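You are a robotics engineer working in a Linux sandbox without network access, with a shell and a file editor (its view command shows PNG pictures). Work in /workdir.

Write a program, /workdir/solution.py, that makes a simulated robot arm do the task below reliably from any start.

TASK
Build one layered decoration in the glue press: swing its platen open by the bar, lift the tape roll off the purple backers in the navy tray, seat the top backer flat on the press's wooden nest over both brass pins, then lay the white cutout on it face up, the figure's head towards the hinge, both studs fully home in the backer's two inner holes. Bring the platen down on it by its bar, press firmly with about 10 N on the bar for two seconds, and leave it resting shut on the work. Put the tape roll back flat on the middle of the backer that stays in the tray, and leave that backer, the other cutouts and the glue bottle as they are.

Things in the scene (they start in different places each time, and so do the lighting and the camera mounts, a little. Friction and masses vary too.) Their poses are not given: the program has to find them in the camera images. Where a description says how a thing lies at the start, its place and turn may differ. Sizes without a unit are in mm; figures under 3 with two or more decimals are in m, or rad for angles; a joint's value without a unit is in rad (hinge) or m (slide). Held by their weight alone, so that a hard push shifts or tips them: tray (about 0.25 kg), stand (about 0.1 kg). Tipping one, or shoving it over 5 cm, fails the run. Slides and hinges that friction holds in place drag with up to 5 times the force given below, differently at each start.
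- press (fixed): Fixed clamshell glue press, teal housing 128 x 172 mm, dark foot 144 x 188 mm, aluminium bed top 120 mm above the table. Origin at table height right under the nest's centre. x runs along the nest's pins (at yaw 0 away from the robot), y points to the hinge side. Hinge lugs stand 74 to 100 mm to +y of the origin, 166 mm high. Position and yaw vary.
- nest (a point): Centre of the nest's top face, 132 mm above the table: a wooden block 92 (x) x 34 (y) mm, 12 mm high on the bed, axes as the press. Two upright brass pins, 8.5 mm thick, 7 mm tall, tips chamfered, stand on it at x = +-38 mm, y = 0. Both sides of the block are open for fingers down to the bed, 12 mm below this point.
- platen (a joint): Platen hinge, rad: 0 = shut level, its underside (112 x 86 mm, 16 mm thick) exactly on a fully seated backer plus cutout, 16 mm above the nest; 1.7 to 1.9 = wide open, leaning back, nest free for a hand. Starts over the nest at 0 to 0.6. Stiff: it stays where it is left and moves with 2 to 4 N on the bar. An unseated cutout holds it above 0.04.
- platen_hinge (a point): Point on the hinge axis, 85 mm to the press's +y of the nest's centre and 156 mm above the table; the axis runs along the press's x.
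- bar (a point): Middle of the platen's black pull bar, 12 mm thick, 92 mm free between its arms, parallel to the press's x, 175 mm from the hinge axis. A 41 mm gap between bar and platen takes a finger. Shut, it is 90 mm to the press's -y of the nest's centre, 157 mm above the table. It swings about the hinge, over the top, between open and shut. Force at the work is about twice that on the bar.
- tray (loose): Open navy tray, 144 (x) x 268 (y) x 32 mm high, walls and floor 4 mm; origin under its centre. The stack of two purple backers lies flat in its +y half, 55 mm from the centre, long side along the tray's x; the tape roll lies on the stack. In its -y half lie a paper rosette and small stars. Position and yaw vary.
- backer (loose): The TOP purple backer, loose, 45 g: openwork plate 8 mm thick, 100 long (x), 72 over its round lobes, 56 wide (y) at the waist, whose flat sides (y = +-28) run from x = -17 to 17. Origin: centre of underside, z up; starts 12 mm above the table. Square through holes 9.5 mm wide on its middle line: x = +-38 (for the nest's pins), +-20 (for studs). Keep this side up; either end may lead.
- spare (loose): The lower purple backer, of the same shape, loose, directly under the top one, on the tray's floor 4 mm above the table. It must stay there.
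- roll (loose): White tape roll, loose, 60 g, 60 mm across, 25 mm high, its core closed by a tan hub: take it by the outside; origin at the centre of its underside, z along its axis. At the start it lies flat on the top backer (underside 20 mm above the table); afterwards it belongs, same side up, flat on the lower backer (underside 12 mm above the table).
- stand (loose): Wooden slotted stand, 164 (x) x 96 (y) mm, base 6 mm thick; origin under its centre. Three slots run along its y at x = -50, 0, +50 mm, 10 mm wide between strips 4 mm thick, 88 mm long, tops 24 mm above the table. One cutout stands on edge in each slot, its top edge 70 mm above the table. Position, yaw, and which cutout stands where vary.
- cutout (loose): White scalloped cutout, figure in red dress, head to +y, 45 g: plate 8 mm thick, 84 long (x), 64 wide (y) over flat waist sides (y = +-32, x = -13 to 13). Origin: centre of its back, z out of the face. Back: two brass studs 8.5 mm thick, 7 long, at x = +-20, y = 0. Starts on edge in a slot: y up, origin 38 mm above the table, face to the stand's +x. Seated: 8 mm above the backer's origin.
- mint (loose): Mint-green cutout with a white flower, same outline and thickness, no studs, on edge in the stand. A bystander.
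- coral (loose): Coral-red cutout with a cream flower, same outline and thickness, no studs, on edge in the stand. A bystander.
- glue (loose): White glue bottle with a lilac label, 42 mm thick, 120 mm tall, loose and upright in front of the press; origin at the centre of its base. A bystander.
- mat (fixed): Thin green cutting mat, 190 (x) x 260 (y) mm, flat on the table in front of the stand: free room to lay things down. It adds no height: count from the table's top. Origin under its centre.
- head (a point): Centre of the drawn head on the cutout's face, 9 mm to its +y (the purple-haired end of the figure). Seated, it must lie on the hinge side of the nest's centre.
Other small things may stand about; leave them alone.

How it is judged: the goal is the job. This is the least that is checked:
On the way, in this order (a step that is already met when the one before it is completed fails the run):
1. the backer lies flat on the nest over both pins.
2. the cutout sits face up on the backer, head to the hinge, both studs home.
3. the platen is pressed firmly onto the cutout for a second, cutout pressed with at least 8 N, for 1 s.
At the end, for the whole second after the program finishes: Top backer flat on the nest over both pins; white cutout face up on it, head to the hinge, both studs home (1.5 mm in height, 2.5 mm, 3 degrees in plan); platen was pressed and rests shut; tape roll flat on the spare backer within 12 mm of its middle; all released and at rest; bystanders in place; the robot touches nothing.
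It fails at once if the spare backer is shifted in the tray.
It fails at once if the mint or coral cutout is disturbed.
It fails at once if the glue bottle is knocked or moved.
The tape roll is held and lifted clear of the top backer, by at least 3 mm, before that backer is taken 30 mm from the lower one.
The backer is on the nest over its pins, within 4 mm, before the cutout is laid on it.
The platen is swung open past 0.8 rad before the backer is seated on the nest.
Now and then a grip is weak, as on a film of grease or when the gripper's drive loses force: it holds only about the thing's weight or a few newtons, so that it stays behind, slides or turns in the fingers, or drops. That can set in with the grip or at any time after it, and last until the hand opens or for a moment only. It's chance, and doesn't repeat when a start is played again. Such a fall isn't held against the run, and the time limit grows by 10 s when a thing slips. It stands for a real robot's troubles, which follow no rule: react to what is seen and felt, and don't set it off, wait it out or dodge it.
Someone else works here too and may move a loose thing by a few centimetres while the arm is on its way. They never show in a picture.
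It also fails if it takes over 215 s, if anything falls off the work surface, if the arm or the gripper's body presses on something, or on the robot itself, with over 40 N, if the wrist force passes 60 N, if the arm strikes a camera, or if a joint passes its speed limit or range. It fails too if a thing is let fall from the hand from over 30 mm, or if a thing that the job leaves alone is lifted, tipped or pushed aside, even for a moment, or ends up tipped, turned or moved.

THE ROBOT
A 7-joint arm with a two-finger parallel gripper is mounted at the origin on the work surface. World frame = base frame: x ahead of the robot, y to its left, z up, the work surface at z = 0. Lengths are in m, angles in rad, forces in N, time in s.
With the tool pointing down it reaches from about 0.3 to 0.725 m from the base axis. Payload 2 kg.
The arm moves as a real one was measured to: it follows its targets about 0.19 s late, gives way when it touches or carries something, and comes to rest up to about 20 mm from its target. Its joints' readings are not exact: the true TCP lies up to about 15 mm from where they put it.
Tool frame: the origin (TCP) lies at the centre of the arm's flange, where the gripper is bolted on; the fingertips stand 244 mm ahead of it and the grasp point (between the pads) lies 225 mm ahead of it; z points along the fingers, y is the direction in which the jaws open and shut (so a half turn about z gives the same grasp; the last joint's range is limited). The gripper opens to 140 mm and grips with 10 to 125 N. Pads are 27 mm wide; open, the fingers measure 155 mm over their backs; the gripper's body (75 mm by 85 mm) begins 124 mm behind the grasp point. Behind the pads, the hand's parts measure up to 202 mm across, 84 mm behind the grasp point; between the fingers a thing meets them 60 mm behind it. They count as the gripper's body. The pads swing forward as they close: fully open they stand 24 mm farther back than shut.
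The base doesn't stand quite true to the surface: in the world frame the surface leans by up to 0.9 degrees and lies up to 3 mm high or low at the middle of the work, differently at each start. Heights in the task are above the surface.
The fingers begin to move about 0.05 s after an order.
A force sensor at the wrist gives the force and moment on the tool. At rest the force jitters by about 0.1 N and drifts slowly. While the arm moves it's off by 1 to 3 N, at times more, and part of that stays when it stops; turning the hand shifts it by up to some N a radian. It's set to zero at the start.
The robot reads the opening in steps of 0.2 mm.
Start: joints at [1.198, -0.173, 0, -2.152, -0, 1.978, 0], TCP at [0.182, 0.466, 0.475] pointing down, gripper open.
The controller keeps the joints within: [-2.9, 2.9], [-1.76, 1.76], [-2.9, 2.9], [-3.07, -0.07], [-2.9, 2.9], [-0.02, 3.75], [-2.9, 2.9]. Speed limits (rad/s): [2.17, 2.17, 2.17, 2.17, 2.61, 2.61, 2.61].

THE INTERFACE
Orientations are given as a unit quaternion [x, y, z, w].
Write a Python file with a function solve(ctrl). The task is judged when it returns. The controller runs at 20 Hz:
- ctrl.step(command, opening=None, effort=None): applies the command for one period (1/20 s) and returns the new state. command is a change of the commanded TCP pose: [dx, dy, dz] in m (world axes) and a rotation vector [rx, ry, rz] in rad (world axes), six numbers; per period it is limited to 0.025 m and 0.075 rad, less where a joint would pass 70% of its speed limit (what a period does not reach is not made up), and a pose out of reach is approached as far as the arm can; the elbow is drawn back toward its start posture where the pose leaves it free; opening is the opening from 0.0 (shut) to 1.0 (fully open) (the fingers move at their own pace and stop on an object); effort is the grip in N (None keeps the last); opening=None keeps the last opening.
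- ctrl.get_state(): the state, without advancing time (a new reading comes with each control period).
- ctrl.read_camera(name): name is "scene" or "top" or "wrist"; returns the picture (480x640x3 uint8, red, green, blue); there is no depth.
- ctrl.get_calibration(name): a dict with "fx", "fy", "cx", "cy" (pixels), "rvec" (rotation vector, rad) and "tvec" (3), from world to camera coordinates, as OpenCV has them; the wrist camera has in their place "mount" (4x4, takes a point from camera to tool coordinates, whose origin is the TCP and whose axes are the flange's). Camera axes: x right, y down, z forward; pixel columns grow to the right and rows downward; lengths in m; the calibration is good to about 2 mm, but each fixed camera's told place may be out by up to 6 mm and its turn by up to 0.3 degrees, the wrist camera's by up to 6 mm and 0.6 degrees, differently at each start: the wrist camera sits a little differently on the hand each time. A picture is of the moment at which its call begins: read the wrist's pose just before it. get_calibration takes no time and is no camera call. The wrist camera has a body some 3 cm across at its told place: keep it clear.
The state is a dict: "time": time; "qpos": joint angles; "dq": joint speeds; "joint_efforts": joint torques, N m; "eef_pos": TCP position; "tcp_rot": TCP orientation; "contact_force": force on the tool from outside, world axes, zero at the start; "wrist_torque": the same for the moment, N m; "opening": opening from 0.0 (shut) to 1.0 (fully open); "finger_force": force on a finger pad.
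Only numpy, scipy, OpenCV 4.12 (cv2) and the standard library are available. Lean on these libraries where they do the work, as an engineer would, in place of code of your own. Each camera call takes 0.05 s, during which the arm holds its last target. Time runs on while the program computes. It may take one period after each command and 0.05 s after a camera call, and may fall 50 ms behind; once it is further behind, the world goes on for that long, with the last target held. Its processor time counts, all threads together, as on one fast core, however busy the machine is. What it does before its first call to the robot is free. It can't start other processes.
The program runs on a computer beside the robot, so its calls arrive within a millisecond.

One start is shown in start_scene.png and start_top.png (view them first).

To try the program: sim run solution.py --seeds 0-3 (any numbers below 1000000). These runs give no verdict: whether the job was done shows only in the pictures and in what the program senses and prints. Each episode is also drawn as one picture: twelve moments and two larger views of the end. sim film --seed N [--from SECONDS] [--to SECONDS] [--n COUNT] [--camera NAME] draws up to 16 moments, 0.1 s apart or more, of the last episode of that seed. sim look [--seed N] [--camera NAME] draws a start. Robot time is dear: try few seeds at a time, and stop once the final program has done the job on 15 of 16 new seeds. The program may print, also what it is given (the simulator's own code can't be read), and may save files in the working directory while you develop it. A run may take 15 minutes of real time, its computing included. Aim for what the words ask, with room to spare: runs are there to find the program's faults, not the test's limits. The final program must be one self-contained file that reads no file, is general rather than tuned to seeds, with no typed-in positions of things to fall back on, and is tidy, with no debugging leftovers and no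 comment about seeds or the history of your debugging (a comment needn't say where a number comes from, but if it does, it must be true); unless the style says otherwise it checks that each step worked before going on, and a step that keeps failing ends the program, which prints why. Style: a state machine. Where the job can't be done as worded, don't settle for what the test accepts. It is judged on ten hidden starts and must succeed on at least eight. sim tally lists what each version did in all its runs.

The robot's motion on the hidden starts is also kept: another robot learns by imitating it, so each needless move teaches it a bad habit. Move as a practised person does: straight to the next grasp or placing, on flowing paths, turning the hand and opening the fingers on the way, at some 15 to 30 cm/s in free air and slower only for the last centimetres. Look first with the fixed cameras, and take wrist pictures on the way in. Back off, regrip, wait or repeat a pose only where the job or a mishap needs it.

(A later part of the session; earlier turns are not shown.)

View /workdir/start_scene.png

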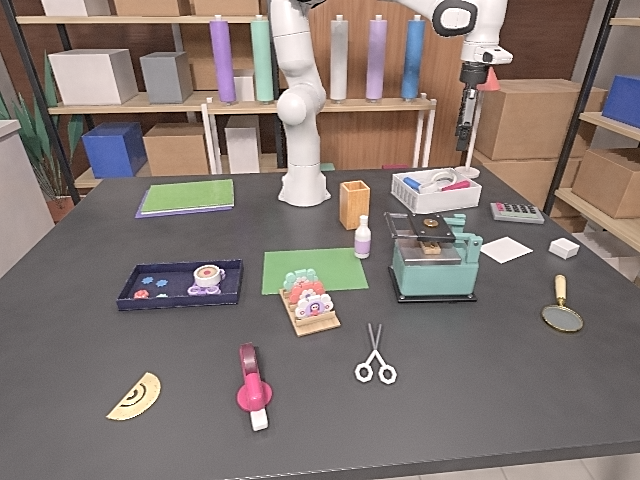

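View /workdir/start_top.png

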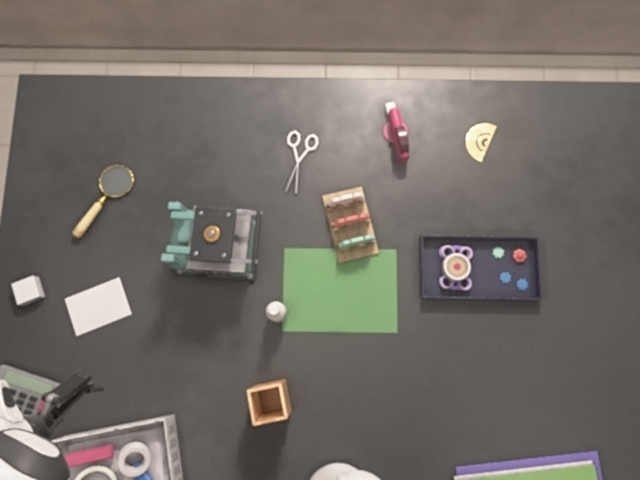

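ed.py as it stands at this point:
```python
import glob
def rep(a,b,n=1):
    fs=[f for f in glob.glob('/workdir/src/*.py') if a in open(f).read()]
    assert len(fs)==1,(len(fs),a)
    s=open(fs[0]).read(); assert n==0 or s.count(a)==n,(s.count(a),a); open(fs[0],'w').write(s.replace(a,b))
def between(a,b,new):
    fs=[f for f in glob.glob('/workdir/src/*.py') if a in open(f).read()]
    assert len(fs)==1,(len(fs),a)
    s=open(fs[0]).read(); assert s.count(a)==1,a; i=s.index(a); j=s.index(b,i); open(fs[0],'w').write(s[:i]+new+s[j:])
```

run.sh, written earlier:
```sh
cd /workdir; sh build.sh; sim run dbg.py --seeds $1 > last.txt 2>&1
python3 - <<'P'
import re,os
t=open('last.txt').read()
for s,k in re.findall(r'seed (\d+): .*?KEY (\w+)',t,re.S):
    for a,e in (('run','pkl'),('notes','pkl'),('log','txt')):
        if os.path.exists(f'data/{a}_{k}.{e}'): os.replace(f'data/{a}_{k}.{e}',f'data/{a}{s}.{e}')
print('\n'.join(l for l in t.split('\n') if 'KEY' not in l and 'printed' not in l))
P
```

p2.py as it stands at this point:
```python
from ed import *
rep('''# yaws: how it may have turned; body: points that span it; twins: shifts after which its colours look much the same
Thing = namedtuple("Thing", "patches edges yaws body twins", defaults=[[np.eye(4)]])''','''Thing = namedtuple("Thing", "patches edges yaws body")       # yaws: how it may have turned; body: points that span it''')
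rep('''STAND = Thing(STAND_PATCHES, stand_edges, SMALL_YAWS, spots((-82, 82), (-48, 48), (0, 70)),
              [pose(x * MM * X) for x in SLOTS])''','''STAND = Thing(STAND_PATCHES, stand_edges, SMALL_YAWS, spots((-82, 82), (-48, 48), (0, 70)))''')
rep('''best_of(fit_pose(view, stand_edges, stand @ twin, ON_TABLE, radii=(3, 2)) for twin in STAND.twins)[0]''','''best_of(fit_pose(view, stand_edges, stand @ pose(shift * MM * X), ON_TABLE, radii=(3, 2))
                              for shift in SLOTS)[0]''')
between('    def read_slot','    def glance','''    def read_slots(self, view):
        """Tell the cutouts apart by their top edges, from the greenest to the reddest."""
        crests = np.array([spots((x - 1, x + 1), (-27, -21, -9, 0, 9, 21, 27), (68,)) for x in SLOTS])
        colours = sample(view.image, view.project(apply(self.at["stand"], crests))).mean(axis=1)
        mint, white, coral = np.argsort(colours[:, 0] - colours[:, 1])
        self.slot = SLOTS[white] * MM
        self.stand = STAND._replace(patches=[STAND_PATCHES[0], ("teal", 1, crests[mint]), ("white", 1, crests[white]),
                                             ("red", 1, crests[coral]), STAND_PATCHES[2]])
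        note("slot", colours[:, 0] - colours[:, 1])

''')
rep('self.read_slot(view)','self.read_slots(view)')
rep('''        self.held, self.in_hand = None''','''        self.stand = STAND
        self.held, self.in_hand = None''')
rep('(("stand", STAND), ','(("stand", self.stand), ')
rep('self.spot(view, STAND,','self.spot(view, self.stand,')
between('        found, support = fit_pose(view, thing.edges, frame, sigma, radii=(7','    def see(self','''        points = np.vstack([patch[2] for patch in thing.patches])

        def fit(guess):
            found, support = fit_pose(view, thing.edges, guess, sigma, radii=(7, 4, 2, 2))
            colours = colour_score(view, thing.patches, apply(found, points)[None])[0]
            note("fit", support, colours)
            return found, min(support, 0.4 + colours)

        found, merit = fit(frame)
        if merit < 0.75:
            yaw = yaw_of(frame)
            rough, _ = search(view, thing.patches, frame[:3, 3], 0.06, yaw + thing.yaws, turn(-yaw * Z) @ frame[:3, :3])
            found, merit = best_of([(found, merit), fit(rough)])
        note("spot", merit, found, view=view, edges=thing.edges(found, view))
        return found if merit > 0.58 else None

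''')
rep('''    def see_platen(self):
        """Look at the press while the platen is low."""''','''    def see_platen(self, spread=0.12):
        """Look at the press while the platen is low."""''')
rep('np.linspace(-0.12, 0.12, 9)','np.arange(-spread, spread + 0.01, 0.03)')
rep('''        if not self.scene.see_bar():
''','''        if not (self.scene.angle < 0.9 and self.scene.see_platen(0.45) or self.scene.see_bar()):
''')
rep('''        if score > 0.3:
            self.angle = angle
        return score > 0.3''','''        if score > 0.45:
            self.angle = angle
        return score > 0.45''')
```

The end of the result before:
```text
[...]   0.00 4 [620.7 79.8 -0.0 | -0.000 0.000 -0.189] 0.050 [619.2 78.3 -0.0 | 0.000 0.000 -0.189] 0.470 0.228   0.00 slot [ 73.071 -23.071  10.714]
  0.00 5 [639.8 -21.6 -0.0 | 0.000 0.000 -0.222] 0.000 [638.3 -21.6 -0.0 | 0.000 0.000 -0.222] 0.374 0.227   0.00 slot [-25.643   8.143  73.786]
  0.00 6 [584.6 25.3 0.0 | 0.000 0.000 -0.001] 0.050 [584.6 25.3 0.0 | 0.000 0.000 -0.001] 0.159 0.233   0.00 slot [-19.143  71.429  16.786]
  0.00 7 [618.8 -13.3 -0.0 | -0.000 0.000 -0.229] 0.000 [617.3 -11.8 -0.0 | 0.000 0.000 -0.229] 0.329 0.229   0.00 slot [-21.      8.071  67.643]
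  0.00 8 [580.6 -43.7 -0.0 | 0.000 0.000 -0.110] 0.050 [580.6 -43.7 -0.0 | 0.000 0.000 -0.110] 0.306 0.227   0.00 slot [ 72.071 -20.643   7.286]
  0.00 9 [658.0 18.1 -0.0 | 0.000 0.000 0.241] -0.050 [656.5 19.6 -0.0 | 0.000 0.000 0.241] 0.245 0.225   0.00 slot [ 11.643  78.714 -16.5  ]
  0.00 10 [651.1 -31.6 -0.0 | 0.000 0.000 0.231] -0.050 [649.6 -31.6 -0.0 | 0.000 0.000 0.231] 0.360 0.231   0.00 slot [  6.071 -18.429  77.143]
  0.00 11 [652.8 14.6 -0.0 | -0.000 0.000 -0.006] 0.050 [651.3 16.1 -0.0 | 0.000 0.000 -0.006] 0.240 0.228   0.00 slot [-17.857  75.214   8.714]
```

```bash
cd /workdir && python3 - <<'E'
from ed import *
rep('(("stand", self.stand), ','(("stand", STAND), ')
rep('''[STAND_PATCHES[0], ("teal", 1, crests[mint]), ("white", 1, crests[white]),
                                             ("red", 1, crests[coral]), STAND_PATCHES[2]])''','''[("white", 1, crests[white]), ("teal", 1, crests[mint]),
                                             ("red", 1, crests[coral]), STAND_PATCHES[2]])''')
E
sh run.sh 1-4; cat data/log1.txt | grep -v ' fit '| cut -c1-200
```

```text
seed 1: ran (62.28 s, 0.43 s of it while the program computed)
  peaks (forces smoothed over 0.04 s; joint_speed as a share of its limit): {'wrist_N': 18.54, 'joint_speed': 0.49}
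    Done in 60.7 s.
seed 2: ran (21.02 s, 0.12 s of it while the program computed)
  peaks (forces smoothed over 0.04 s; joint_speed as a share of its limit): {'wrist_N': 13.21, 'joint_speed': 0.44}
    'park roll' failed at 15.7 s: the hand met something.
    'park roll' failed at 17.0 s: the hand met something.
    'park roll' failed at 18.3 s: the hand met something.
    Giving up: 'park roll' keeps failing: the hand met something.
seed 3: ran (62.47 s, 0.47 s of it while the program computed)
  peaks (forces smoothed over 0.04 s; joint_speed as a share of its limit): {'wrist_N': 16.59, 'joint_speed': 0.51}
    Done in 60.9 s.
seed 4: ran (59.58 s, 0.42 s of it while the program computed)
  peaks (forces smoothed over 0.04 s; joint_speed as a share of its limit): {'wrist_N': 22.71, 'joint_speed': 0.53}
    Done in 58.0 s.
seed 1 drawn, picture: /workdir/pics/film_22_1.png
seed 2 drawn, picture: /workdir/pics/film_22_2.png
seed 3 drawn, picture: /workdir/pics/film_22_3.png
seed 4 drawn, picture: /workdir/pics/film_22_4.png
4 run

  0.00 STATE survey
  0.20 stand 0.686
  0.20 slot [  5.786 -19.571  73.   ]
  0.26 mat 0.913
  0.26 roll 0.920
  0.26 backer 0.692
  0.33 press 0.917
  0.41 glue bottle 1.000
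  0.41 survey [568.4 335.8 132.0 | 0.000 0.000 0.223] 0.402 -0.050 [430.0 117.9 0.0 | 0.000 0.000 0.000]
  0.41 STATE open_platen
  0.41 travel [2.03 0.06 2.03 0.   2.03 0.   0.45]
  2.11 align 0.867 [ 0.014 -0.015  0.01  -0.002 -0.007 -0.018]
  2.11 platen 0.841 [566.6 338.1 128.8 | -0.001 0.001 0.225] 0.407
  3.01 platen 0.846 [566.3 338.3 126.9 | -0.000 -0.005 0.222] 0.411
  3.66 platen 0.814 [565.6 340.3 125.5 | -0.000 -0.001 0.227] 0.404
  4.91 grip 9.100 55.120 [-1.8 -0.7  2.5] [-0.3 -0.1 -0.1  0.5 -0.1 -3. ]
  7.46 opened 1.787 [-2.   3.9 11.2 11.8 10.2 10.5 10.6 10.4  9.3  8.7  9.8]
  8.51 nest 0.838 [564.3 336.5 126.7 | 0.000 -0.003 0.220]
  8.61 STATE take_roll
  8.61 travel [2.7  0.   0.45 0.   2.7  0.26 2.7 ]
 10.96 spot 0.906 [552.3 -168.9 22.7 | -0.001 -0.000 0.000]
 10.96 spot 0.926 [556.4 -169.7 10.5 | 0.000 -0.000 0.004]
 11.66 spot 0.914 [552.6 -168.9 19.6 | -0.001 -0.000 0.004]
 11.66 spot 0.945 [556.4 -168.9 9.3 | -0.002 0.001 0.005]
 12.36 spot 0.901 [552.8 -168.2 18.0 | -0.001 -0.000 0.005]
 12.36 spot 0.944 [556.3 -168.0 9.3 | -0.003 0.001 0.006]
 13.21 grip 58.400 25.597 [-0.5 -0.   2.3] [ 0.8  1.1  0.   2.8 -2.9  2.6]
 13.21 STATE park_roll
 13.21 roll place [500.5 -12.6 7.9 | -3.139 -0.003 0.709] 0.031
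 13.21 travel [1.39 0.04 0.6  0.2  1.19 0.03 0.55]
 15.31 down [ 0.4 -0.1 -2.7  0.4 -1.5  1. ] [-0.3  0.2  3.4]
 16.06 spot 0.914 [500.4 -12.9 -2.5 | -0.001 0.000 0.707]
 16.06 STATE take_backer
 16.06 travel [1.19 0.03 1.19 0.   1.19 0.   0.45]
 16.91 spot 0.880 [556.5 -168.4 9.8 | -0.000 0.000 0.005]
 17.56 spot 0.970 [556.4 -168.7 9.3 | -0.003 0.001 0.005]
 18.21 spot 0.968 [556.2 -167.9 9.3 | -0.003 -0.000 0.006]
 19.06 grip 53.400 40.037 [ 0.  -0.3  1.4] [ 0.8  0.3  0.1  2.7 -2.9 -1.6]
 19.06 STATE seat_backer
 19.06 travel [2.47 0.17 1.03 0.2  2.27 0.   0.45]
 21.21 held 0.891 [-0.7 0.5 -4.0 | -0.005 -0.002 0.006]
 21.21 nest 0.649 [566.1 340.2 127.1 | -0.000 0.001 0.230]
 21.86 held 0.846 [-0.4 0.4 -4.7 | -0.004 -0.008 0.005]
 21.86 nest 0.781 [565.3 341.4 128.4 | -0.000 -0.001 0.232]
 22.21 held 0.889 [-0.0 0.4 -5.7 | -0.003 -0.011 0.005]
 22.21 nest 0.774 [565.0 341.6 128.0 | 0.000 -0.000 0.232]
 23.06 down [-0.3 -0.2  1.3  0.4 -0.1 -0. ] [-1.2 -0.3  4.3]
 23.41 home [-0.5 -0.2  0.9  1.3  1.3 -0.2] [-2.1 -1.1 11.7]
 24.16 nest 0.818 [565.3 341.1 128.4 | 0.001 0.000 0.229]
 24.16 seated 0.957 [-0.1 -0.2 0.6 | -0.008 -0.014 0.003]
 24.26 STATE draw_cutout
 24.26 travel [1.57 0.03 0.55 0.   1.57 0.09 1.18]
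 25.51 spot 0.675 [646.9 33.8 10.4 | -0.001 -0.001 0.245]
 25.51 standing 0.746 [-55.0 3.8 37.8 | -0.010 -0.022 0.001]
 26.31 spot 0.919 [647.4 34.1 -1.5 | 0.000 -0.000 0.245]
 26.31 standing 0.831 [-54.2 1.4 38.0 | -0.009 -0.001 0.003]
 27.01 spot 0.881 [647.5 34.4 -3.1 | -0.000 -0.001 0.246]
 27.01 standing 0.761 [-54.2 1.4 38.0 | -0.008 0.002 0.005]
 27.76 spot 0.810 [647.3 35.2 -3.3 | -0.000 -0.000 0.247]
 27.76 standing 0.746 [-54.3 1.6 37.9 | -0.005 -0.000 0.002]
 28.61 grip 82.100 21.274 [-0.  -0.6  1.5] [ 0.9 -0.4  0.2 -1.3 -2.8  3.3]
 28.61 STATE lay_cutout
 28.61 lay place [390.6 -75.1 -2.7 | 0.000 0.000 0.300] 0.027
 28.70 travel [3.32 0.14 1.25 0.4  2.92 0.12 0.94]
 32.55 down [ 1.3  0.3  0.2 -2.1 -2.7  1.4] [-0.7  0.7  3.4]
 33.45 laid [ 0.4  0.3 15.7 -0.8 -1.8 -0.1] [ 1.2 -0.8  4.1]
 34.05 STATE take_cutout
 34.05 travel [3.65 0.01 3.65 0.   3.65 0.   0.45]
 37.35 searched 
 37.35 lying 0.905 [384.6 -66.7 4.0 | -0.005 0.006 0.284]
 38.25 lying 0.856 [386.0 -64.9 5.5 | -0.010 0.012 0.285]
 38.90 lying 0.841 [385.9 -64.3 4.9 | -0.012 0.010 0.286]
 39.70 grip 61.300 40.387 [ 0.  -0.   0.8] [ 1.2 -0.2  0.2 -0.4 -2.8  0.3]
 39.70 STATE seat_cutout
 39.70 travel [2.28 0.18 1.08 0.2  2.08 0.   0.45]
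 41.65 held 0.815 [-0.2 0.3 -3.9 | 0.000 0.002 0.001]
 41.65 nest 0.881 [565.8 338.9 129.9 | -0.000 0.001 0.227]
 42.30 held 0.840 [-0.0 0.3 -4.4 | 0.002 0.000 0.002]
 42.30 nest 0.794 [565.3 341.2 128.3 | 0.000 0.001 0.231]
 42.65 held 0.852 [0.0 0.3 -4.6 | 0.004 0.000 0.001]
 42.65 nest 0.813 [565.2 341.4 128.6 | 0.000 -0.001 0.230]
 43.45 down [-0.  -0.   0.8 -0.3 -0.  -2. ] [-0.9 -0.3  2.9]
 43.80 home [ 0.2  0.2  0.5 -0.8 -1.1 -3.1] [-0.3 -0.5  8.6]
 44.55 nest 0.846 [565.3 341.1 128.7 | 0.001 -0.000 0.228]
 44.55 seated 0.868 [0.3 -0.1 1.7 | -0.012 -0.001 -0.002]
 44.55 STATE press
 44.55 travel [1.36 0.16 1.01 0.4  0.96 0.   0.45]
 47.25 grip 8.700 55.814 [-1.5 -1.9  3.1] [-1.1  1.   1.5  3.4 -1.4  0.6]
 50.25 closed 0.056 [[1.79, -2.08], [1.79, 0.99], [1.78, 7.74], [1.66, 10.67], [1.44, 8.96], [1.25, 8.82], [1.12, 9.52], [0.96, 9.5], [0.79, 9.29], [0.63, 8.98], [0.49, 9.21], [0.34, 9.04], [0.18, 8.1
 52.25 pressed 0.057 [-0.8 -0.7 16.6] 14.201
 53.30 platen 0.791 [566.0 339.9 126.6 | -0.001 -0.002 0.230] 0.001
 53.40 STATE take_roll
 53.40 travel [1.49 0.   0.45 0.   1.49 0.13 1.04]
 54.55 spot 0.928 [501.2 -13.1 0.9 | -0.000 -0.000 0.707]
 55.25 spot 0.926 [500.4 -12.8 -1.4 | -0.001 0.001 0.707]
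 55.95 spot 0.889 [500.4 -11.9 -3.0 | -0.001 0.000 0.707]
 56.80 grip 58.400 25.734 [-0.2 -0.3  2.5] [ 0.8 -0.1 -0.   0.9 -2.1  1. ]
 56.80 STATE return_roll
 56.80 travel [1.39 0.1  0.97 0.2  1.19 0.   0.45]
 57.85 held 0.855 [-0.2 0.7 -7.6 | -0.000 0.001 -0.001]
 57.85 spot 0.939 [557.5 -170.6 3.4 | 0.000 -0.000 0.005]
 58.65 held 0.884 [-0.4 0.7 -7.5 | -0.002 -0.001 -0.001]
 58.65 spot 0.884 [557.4 -170.5 1.6 | -0.000 0.001 0.007]
 59.50 down [ 0.6 -0.7 -0.  -2.1 -1.7  0.1] [-0.2  0.2  3.9]
 60.75 spot 0.926 [557.8 -173.1 12.5 | -0.001 -0.000 0.008]
 60.75 spot 0.945 [557.5 -172.0 1.1 | -0.001 0.001 0.006]
 60.75 final [0.3 -1.2 11.4 | 0.000 -0.001 0.001]
```

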